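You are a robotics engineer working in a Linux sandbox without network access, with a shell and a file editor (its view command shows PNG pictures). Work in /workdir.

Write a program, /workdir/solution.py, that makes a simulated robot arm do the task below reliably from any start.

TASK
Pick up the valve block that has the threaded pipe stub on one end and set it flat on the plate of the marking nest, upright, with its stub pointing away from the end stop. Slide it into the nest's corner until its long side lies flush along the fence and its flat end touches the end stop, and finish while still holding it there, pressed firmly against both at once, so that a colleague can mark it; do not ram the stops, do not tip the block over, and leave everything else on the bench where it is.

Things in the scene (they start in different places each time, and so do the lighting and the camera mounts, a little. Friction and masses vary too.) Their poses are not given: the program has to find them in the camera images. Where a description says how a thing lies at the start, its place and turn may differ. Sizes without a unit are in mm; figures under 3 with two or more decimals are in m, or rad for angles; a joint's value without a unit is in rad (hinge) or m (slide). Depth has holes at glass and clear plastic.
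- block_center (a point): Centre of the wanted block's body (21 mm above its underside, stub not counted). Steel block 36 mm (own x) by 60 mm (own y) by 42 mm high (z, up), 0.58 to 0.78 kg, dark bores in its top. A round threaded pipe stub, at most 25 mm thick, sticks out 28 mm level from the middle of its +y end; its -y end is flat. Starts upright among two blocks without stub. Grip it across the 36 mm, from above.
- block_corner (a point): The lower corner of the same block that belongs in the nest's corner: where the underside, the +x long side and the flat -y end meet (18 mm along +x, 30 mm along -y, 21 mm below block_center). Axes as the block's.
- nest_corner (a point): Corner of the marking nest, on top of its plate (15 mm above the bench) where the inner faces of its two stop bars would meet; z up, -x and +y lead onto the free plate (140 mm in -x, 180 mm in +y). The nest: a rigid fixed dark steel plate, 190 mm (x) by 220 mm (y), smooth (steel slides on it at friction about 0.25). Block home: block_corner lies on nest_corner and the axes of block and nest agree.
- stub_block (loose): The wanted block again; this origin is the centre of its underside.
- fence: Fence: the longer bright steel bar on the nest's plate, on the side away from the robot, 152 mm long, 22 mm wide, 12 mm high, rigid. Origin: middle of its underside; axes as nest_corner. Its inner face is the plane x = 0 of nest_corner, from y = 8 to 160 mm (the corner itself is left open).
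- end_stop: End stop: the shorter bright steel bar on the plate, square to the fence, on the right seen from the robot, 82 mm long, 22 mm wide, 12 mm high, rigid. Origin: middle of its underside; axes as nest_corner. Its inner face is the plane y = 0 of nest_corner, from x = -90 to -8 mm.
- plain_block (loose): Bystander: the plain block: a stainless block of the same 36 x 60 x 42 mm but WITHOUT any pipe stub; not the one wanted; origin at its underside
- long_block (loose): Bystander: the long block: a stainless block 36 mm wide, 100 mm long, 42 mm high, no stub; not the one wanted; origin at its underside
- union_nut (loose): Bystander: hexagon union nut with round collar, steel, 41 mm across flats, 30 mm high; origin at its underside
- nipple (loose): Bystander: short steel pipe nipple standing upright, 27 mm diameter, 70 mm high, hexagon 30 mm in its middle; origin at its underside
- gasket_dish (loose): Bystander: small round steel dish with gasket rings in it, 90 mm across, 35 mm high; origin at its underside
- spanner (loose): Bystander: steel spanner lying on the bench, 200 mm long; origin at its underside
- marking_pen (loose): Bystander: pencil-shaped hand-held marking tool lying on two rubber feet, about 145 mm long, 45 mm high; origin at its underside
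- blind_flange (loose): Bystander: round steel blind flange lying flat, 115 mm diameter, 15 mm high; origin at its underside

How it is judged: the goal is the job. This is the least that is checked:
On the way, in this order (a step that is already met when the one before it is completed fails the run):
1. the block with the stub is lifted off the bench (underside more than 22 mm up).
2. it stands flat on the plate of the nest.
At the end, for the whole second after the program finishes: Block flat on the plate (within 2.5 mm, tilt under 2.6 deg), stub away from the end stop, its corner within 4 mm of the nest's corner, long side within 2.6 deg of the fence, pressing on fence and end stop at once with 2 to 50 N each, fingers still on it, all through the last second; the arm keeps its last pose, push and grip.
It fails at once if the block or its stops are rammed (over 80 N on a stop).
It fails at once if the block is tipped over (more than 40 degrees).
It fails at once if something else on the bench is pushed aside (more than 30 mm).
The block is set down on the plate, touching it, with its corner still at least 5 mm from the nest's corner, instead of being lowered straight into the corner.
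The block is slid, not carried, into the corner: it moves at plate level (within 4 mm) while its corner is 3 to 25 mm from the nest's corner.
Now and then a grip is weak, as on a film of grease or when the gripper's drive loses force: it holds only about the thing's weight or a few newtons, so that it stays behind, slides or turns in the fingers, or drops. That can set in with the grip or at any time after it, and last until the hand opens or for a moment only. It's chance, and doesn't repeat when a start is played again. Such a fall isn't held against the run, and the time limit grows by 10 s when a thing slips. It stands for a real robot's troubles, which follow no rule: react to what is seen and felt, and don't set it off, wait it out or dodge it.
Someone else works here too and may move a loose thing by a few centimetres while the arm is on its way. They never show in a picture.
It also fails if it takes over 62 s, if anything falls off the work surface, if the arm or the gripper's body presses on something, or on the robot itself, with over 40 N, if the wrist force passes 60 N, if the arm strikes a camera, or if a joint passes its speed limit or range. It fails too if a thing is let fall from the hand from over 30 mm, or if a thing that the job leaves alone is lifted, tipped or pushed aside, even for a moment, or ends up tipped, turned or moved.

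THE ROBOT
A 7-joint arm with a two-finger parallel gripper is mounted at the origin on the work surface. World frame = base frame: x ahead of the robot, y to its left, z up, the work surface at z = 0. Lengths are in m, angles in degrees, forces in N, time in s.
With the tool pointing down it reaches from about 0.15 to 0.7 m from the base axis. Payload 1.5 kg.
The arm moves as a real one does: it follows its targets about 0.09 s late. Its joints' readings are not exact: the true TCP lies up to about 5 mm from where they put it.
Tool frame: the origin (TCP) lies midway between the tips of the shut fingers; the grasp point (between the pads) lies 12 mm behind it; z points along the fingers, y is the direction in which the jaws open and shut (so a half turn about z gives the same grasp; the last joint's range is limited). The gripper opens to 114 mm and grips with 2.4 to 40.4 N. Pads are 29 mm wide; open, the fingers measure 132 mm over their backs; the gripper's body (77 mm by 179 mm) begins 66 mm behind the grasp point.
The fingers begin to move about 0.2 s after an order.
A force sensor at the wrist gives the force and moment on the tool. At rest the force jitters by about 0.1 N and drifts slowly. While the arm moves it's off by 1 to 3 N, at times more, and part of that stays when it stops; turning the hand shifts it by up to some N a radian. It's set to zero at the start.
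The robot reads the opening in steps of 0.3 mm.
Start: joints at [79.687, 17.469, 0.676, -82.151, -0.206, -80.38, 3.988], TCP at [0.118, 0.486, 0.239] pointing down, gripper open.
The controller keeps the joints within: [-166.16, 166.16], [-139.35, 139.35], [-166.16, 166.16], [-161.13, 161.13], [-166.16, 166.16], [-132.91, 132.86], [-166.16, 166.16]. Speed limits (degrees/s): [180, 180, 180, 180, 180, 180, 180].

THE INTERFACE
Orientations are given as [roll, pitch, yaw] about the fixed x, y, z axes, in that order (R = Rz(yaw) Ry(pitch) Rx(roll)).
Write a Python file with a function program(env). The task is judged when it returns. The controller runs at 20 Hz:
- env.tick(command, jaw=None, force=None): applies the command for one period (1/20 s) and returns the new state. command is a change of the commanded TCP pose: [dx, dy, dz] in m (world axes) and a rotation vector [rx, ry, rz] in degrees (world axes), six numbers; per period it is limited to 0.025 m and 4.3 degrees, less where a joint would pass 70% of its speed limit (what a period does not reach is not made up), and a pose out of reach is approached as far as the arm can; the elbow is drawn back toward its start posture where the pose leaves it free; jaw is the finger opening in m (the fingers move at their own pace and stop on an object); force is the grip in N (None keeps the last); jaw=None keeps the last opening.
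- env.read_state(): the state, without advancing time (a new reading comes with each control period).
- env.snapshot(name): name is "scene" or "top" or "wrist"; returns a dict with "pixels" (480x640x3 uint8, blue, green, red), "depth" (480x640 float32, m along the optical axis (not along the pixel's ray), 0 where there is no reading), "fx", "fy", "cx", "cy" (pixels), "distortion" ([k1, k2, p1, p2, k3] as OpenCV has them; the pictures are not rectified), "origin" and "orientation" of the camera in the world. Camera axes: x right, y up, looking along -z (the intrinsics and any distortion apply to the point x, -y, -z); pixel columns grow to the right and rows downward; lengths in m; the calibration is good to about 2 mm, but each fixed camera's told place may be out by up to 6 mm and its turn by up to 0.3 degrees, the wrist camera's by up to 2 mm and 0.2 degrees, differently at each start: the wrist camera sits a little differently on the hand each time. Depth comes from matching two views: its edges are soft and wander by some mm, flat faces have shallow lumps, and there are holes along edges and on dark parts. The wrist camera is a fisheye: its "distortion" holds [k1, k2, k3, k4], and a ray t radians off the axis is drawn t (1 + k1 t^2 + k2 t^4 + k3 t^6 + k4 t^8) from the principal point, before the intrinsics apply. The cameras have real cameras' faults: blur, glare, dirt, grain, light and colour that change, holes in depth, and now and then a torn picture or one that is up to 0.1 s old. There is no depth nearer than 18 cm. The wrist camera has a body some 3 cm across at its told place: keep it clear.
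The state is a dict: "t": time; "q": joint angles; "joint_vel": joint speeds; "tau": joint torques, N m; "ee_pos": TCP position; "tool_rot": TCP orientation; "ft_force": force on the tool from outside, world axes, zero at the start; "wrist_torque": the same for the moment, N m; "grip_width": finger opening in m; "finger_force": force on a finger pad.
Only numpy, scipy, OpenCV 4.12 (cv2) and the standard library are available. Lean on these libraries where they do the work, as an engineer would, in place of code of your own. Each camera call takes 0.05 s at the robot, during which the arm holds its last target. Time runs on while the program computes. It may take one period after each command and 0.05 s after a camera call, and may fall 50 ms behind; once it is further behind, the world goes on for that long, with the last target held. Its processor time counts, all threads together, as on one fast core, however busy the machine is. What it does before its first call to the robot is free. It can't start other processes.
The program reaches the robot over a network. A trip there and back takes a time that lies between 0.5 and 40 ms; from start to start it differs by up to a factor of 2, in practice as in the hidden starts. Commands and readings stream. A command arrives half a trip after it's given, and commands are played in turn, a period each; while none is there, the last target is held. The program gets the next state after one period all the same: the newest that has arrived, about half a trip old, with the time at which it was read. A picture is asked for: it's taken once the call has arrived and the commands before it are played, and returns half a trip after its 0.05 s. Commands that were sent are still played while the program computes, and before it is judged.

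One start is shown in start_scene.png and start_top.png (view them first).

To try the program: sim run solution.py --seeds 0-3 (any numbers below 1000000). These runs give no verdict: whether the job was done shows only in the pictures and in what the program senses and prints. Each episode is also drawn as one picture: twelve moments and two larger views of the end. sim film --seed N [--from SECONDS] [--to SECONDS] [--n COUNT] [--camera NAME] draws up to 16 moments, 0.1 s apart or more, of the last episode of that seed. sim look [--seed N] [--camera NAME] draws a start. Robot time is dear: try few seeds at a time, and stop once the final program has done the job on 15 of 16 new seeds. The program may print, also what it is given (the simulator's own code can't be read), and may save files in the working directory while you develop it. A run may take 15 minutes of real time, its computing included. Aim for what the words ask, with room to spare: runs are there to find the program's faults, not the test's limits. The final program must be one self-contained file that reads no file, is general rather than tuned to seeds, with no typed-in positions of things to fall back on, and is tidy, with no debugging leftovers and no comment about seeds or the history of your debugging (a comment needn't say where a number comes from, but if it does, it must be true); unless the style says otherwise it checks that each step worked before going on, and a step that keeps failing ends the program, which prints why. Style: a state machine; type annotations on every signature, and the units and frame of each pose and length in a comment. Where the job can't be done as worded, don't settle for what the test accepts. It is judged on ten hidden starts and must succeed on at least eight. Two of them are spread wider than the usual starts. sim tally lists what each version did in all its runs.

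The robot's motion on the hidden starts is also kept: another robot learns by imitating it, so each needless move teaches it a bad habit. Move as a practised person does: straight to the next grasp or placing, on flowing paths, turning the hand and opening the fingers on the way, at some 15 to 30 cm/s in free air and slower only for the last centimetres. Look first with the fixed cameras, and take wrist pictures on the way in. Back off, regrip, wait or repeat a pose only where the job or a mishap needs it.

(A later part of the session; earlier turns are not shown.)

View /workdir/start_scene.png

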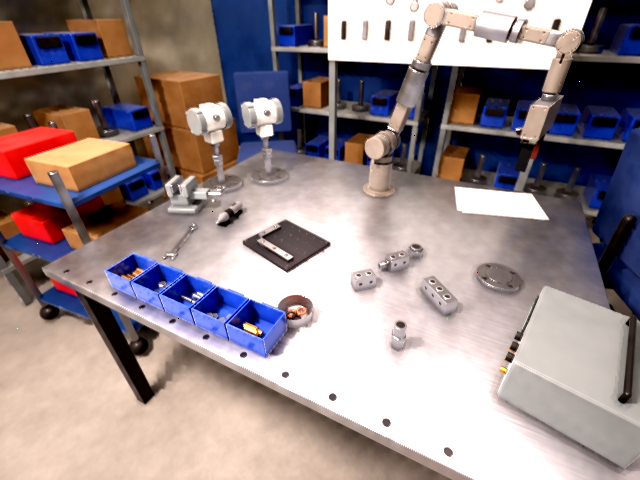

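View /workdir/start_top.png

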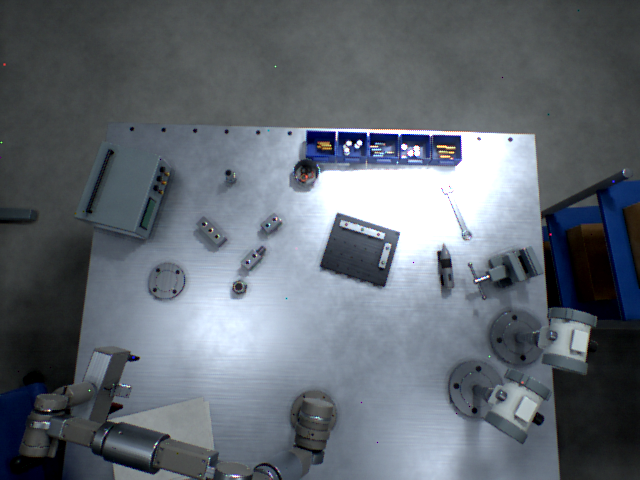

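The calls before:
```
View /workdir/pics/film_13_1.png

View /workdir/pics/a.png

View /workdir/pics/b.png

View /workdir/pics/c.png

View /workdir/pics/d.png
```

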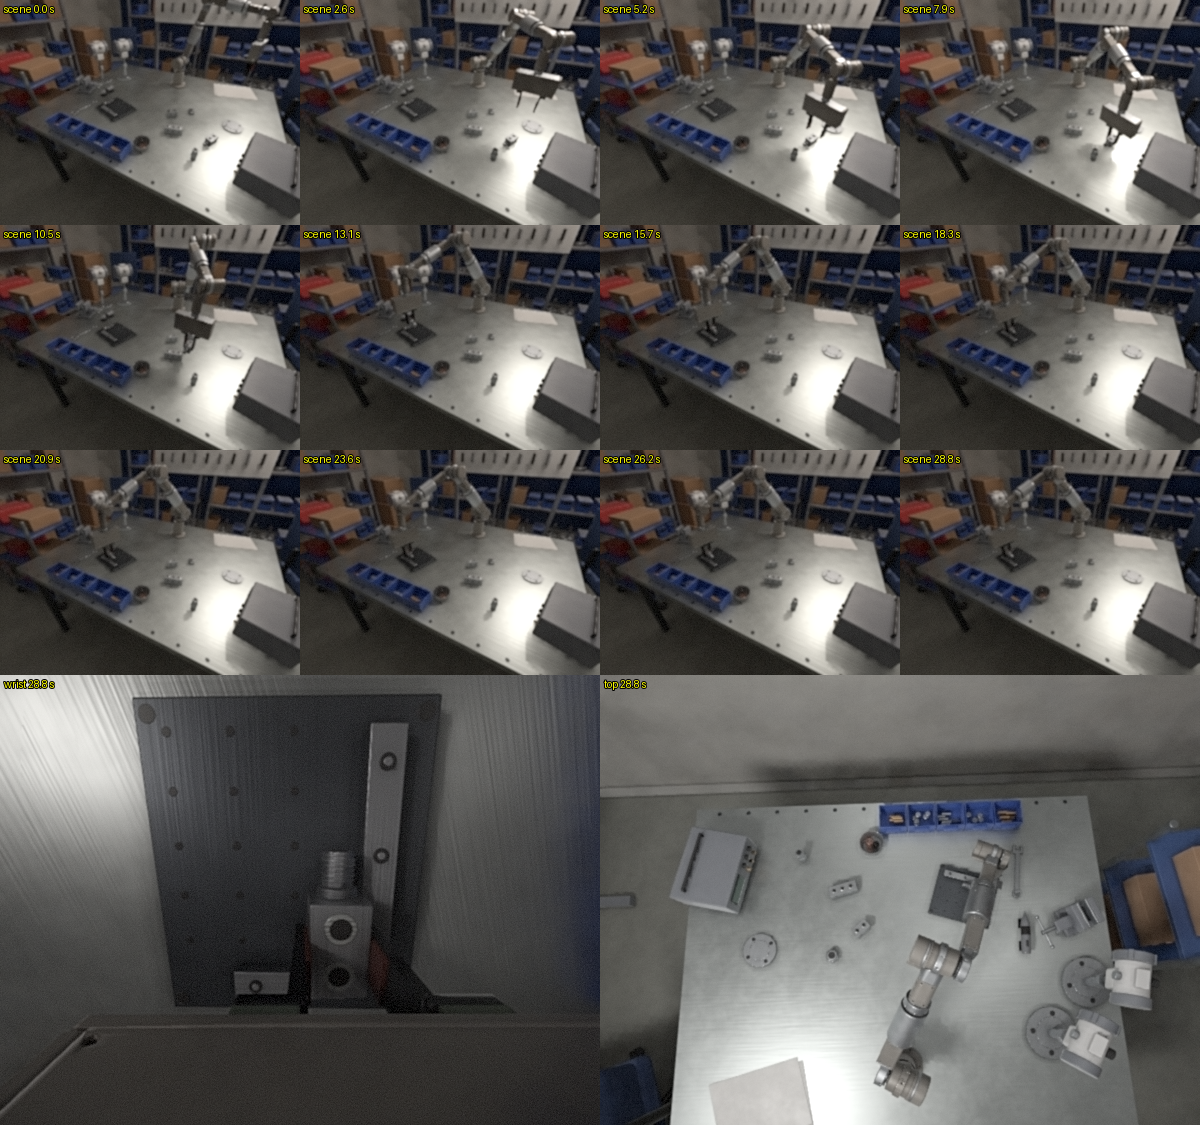

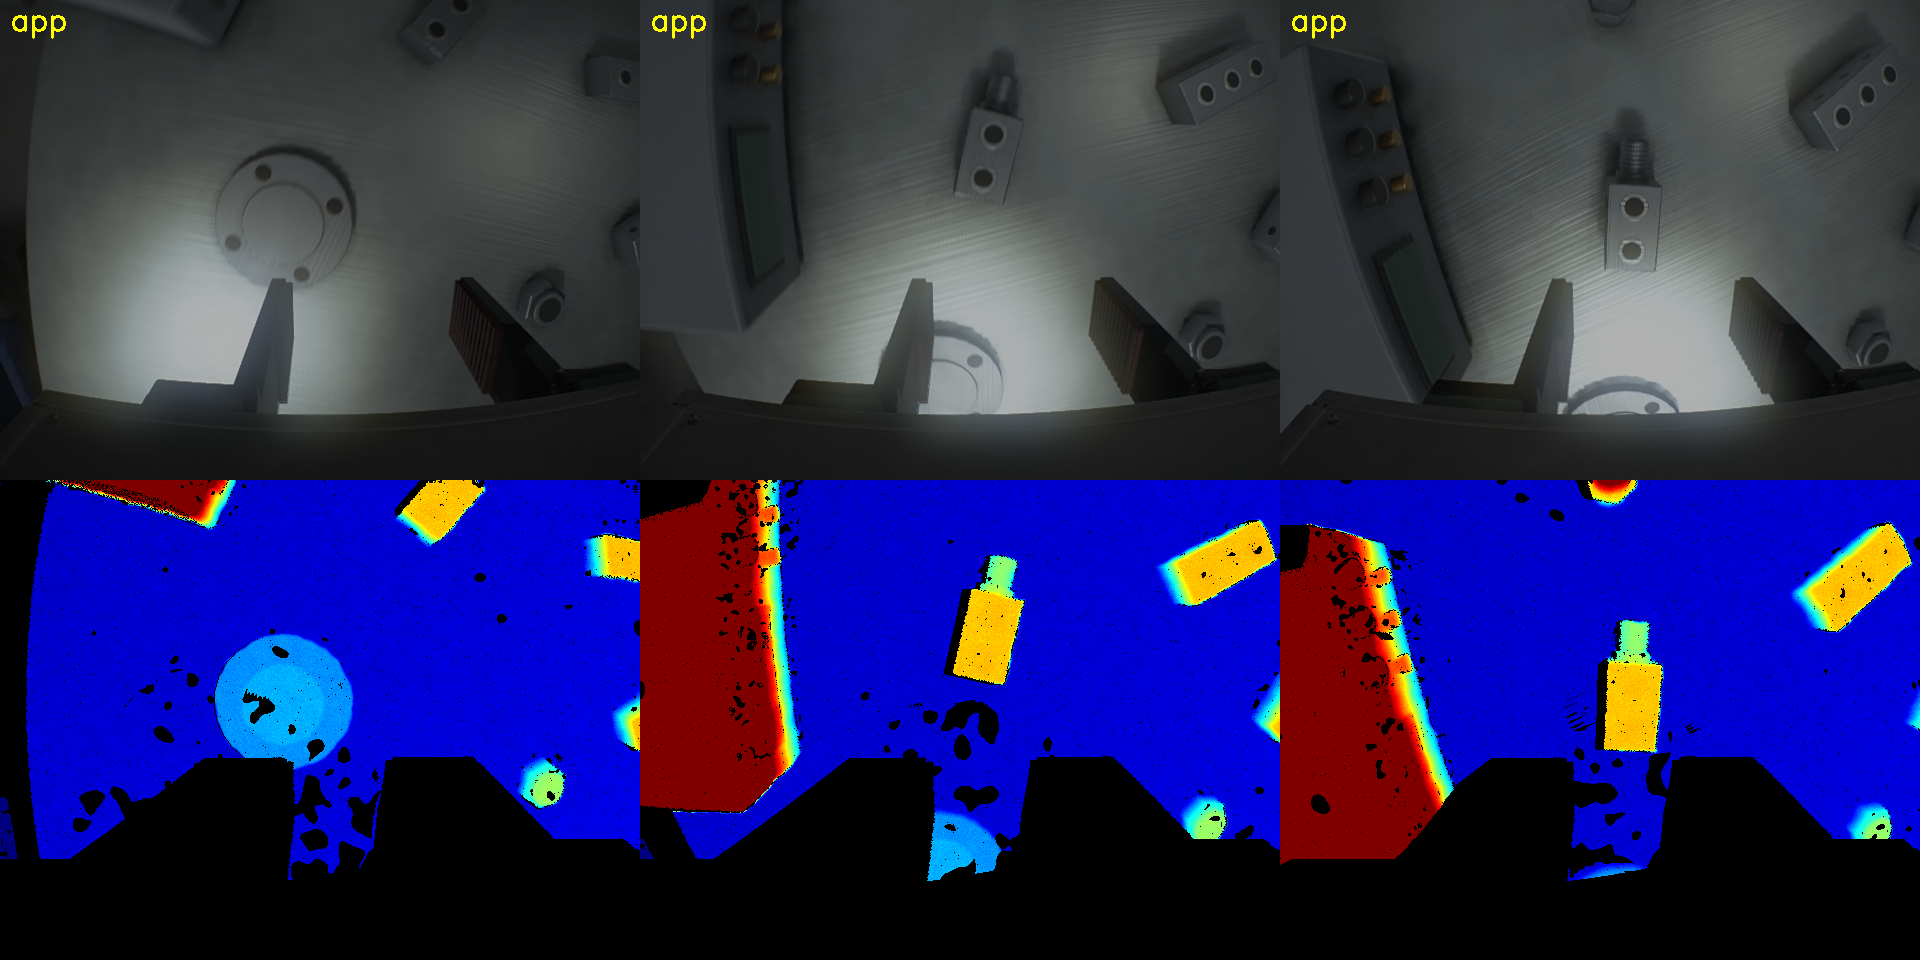

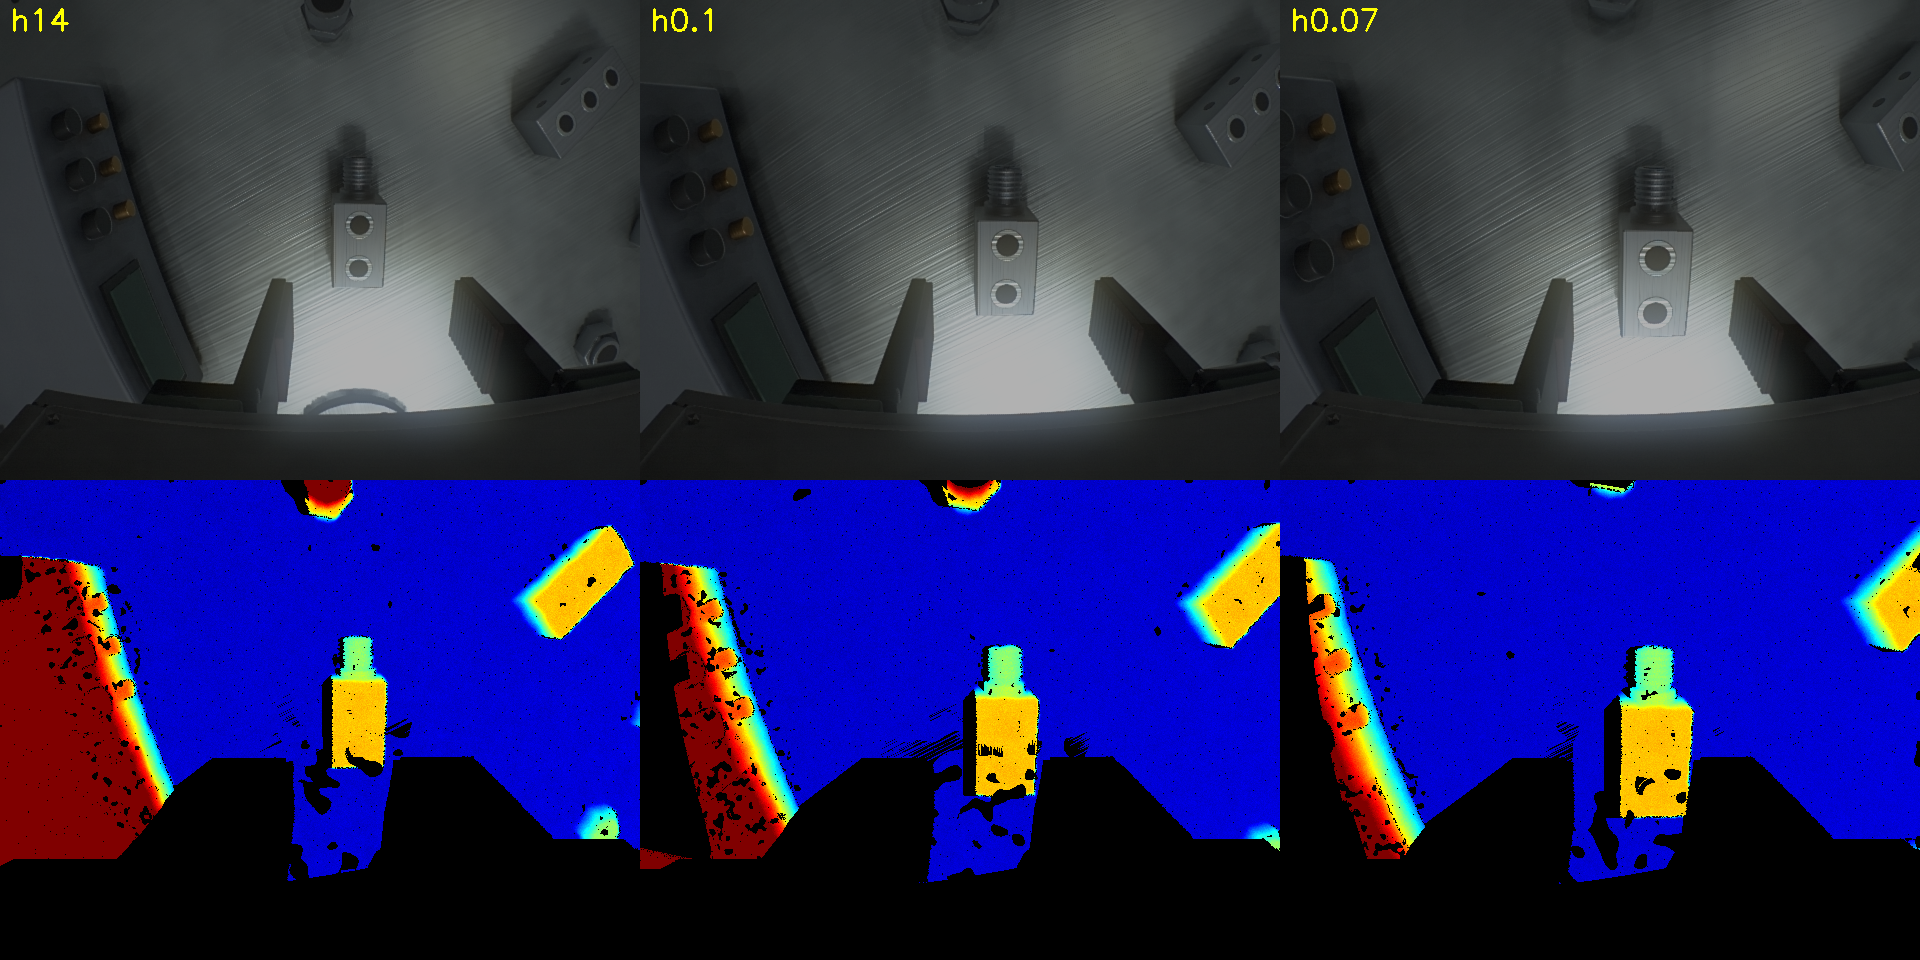

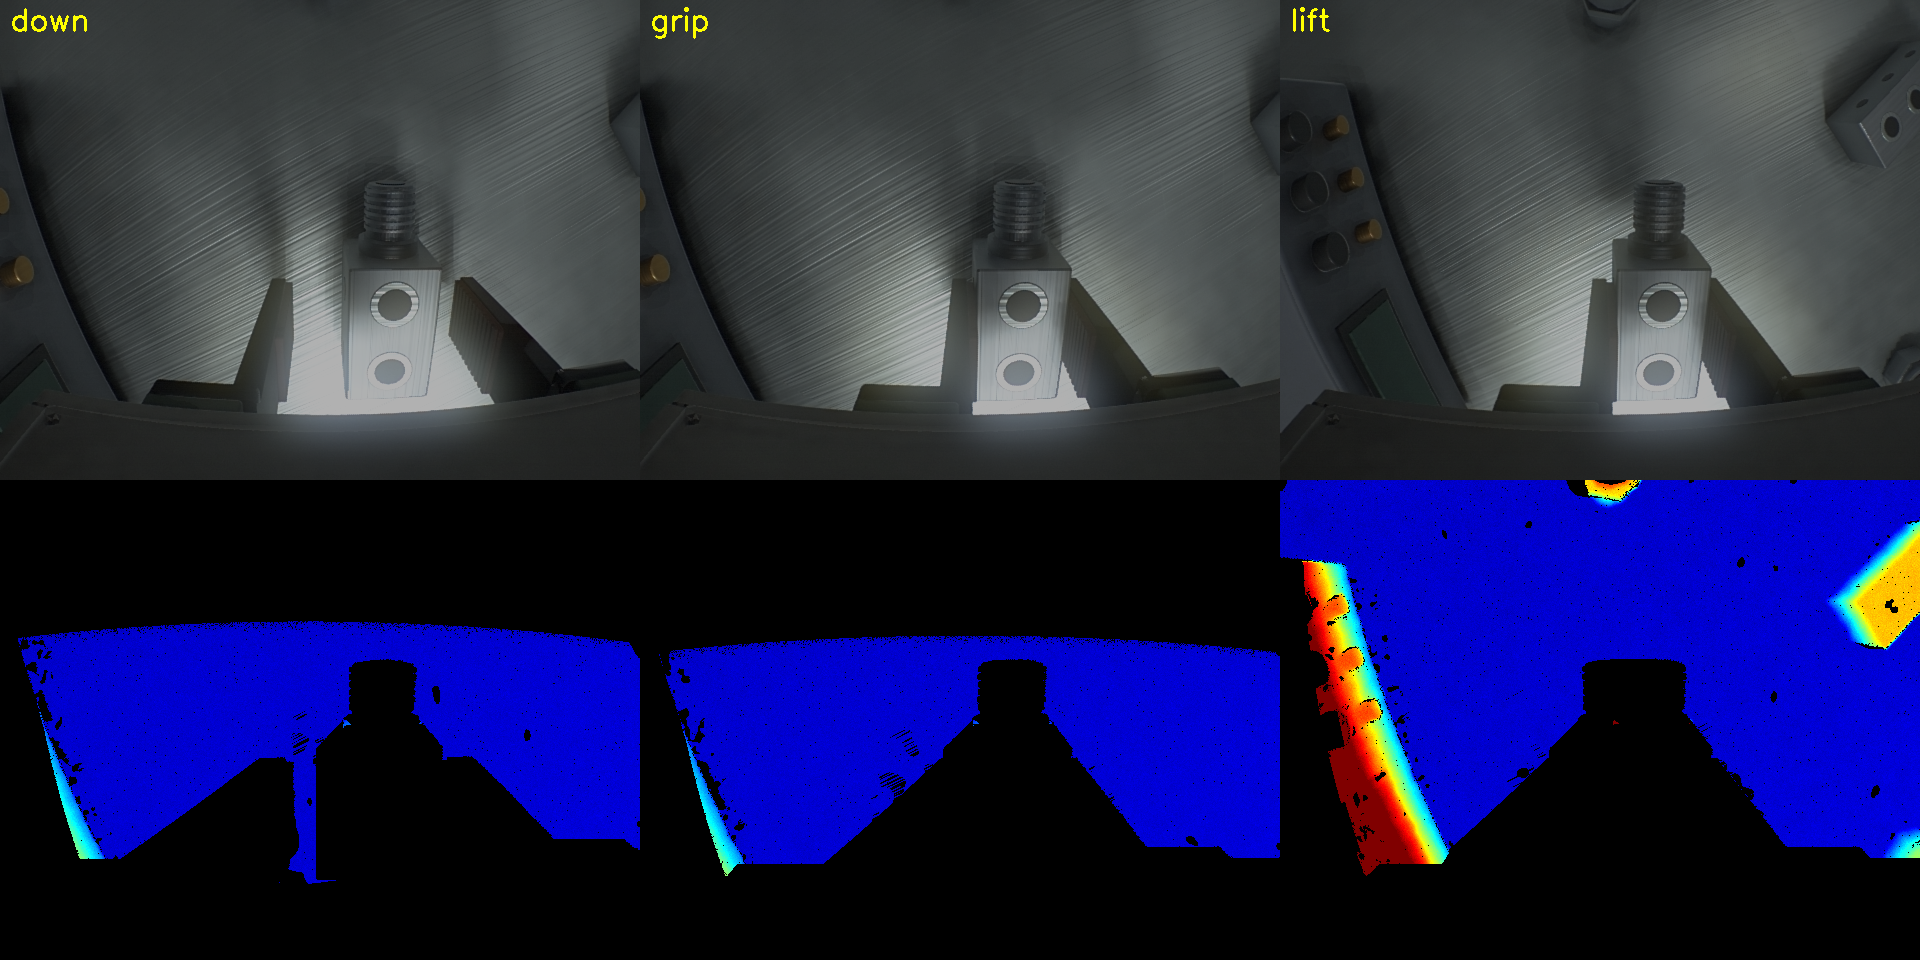

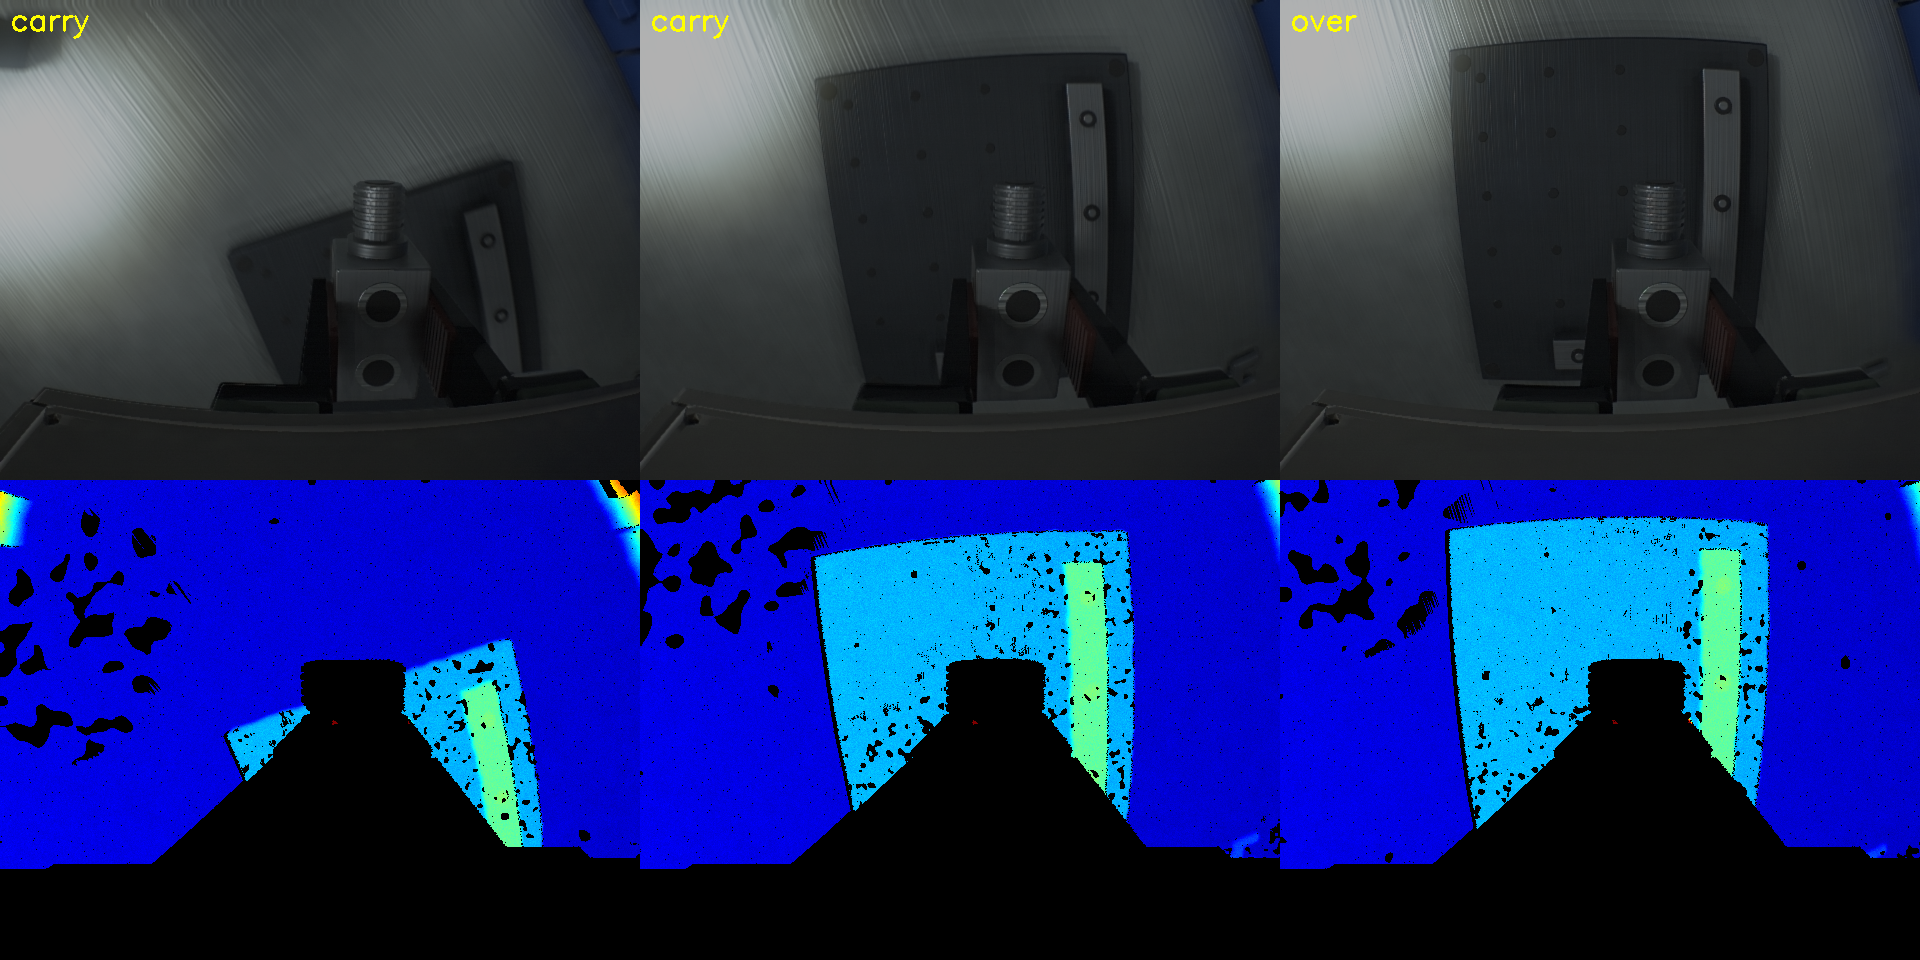

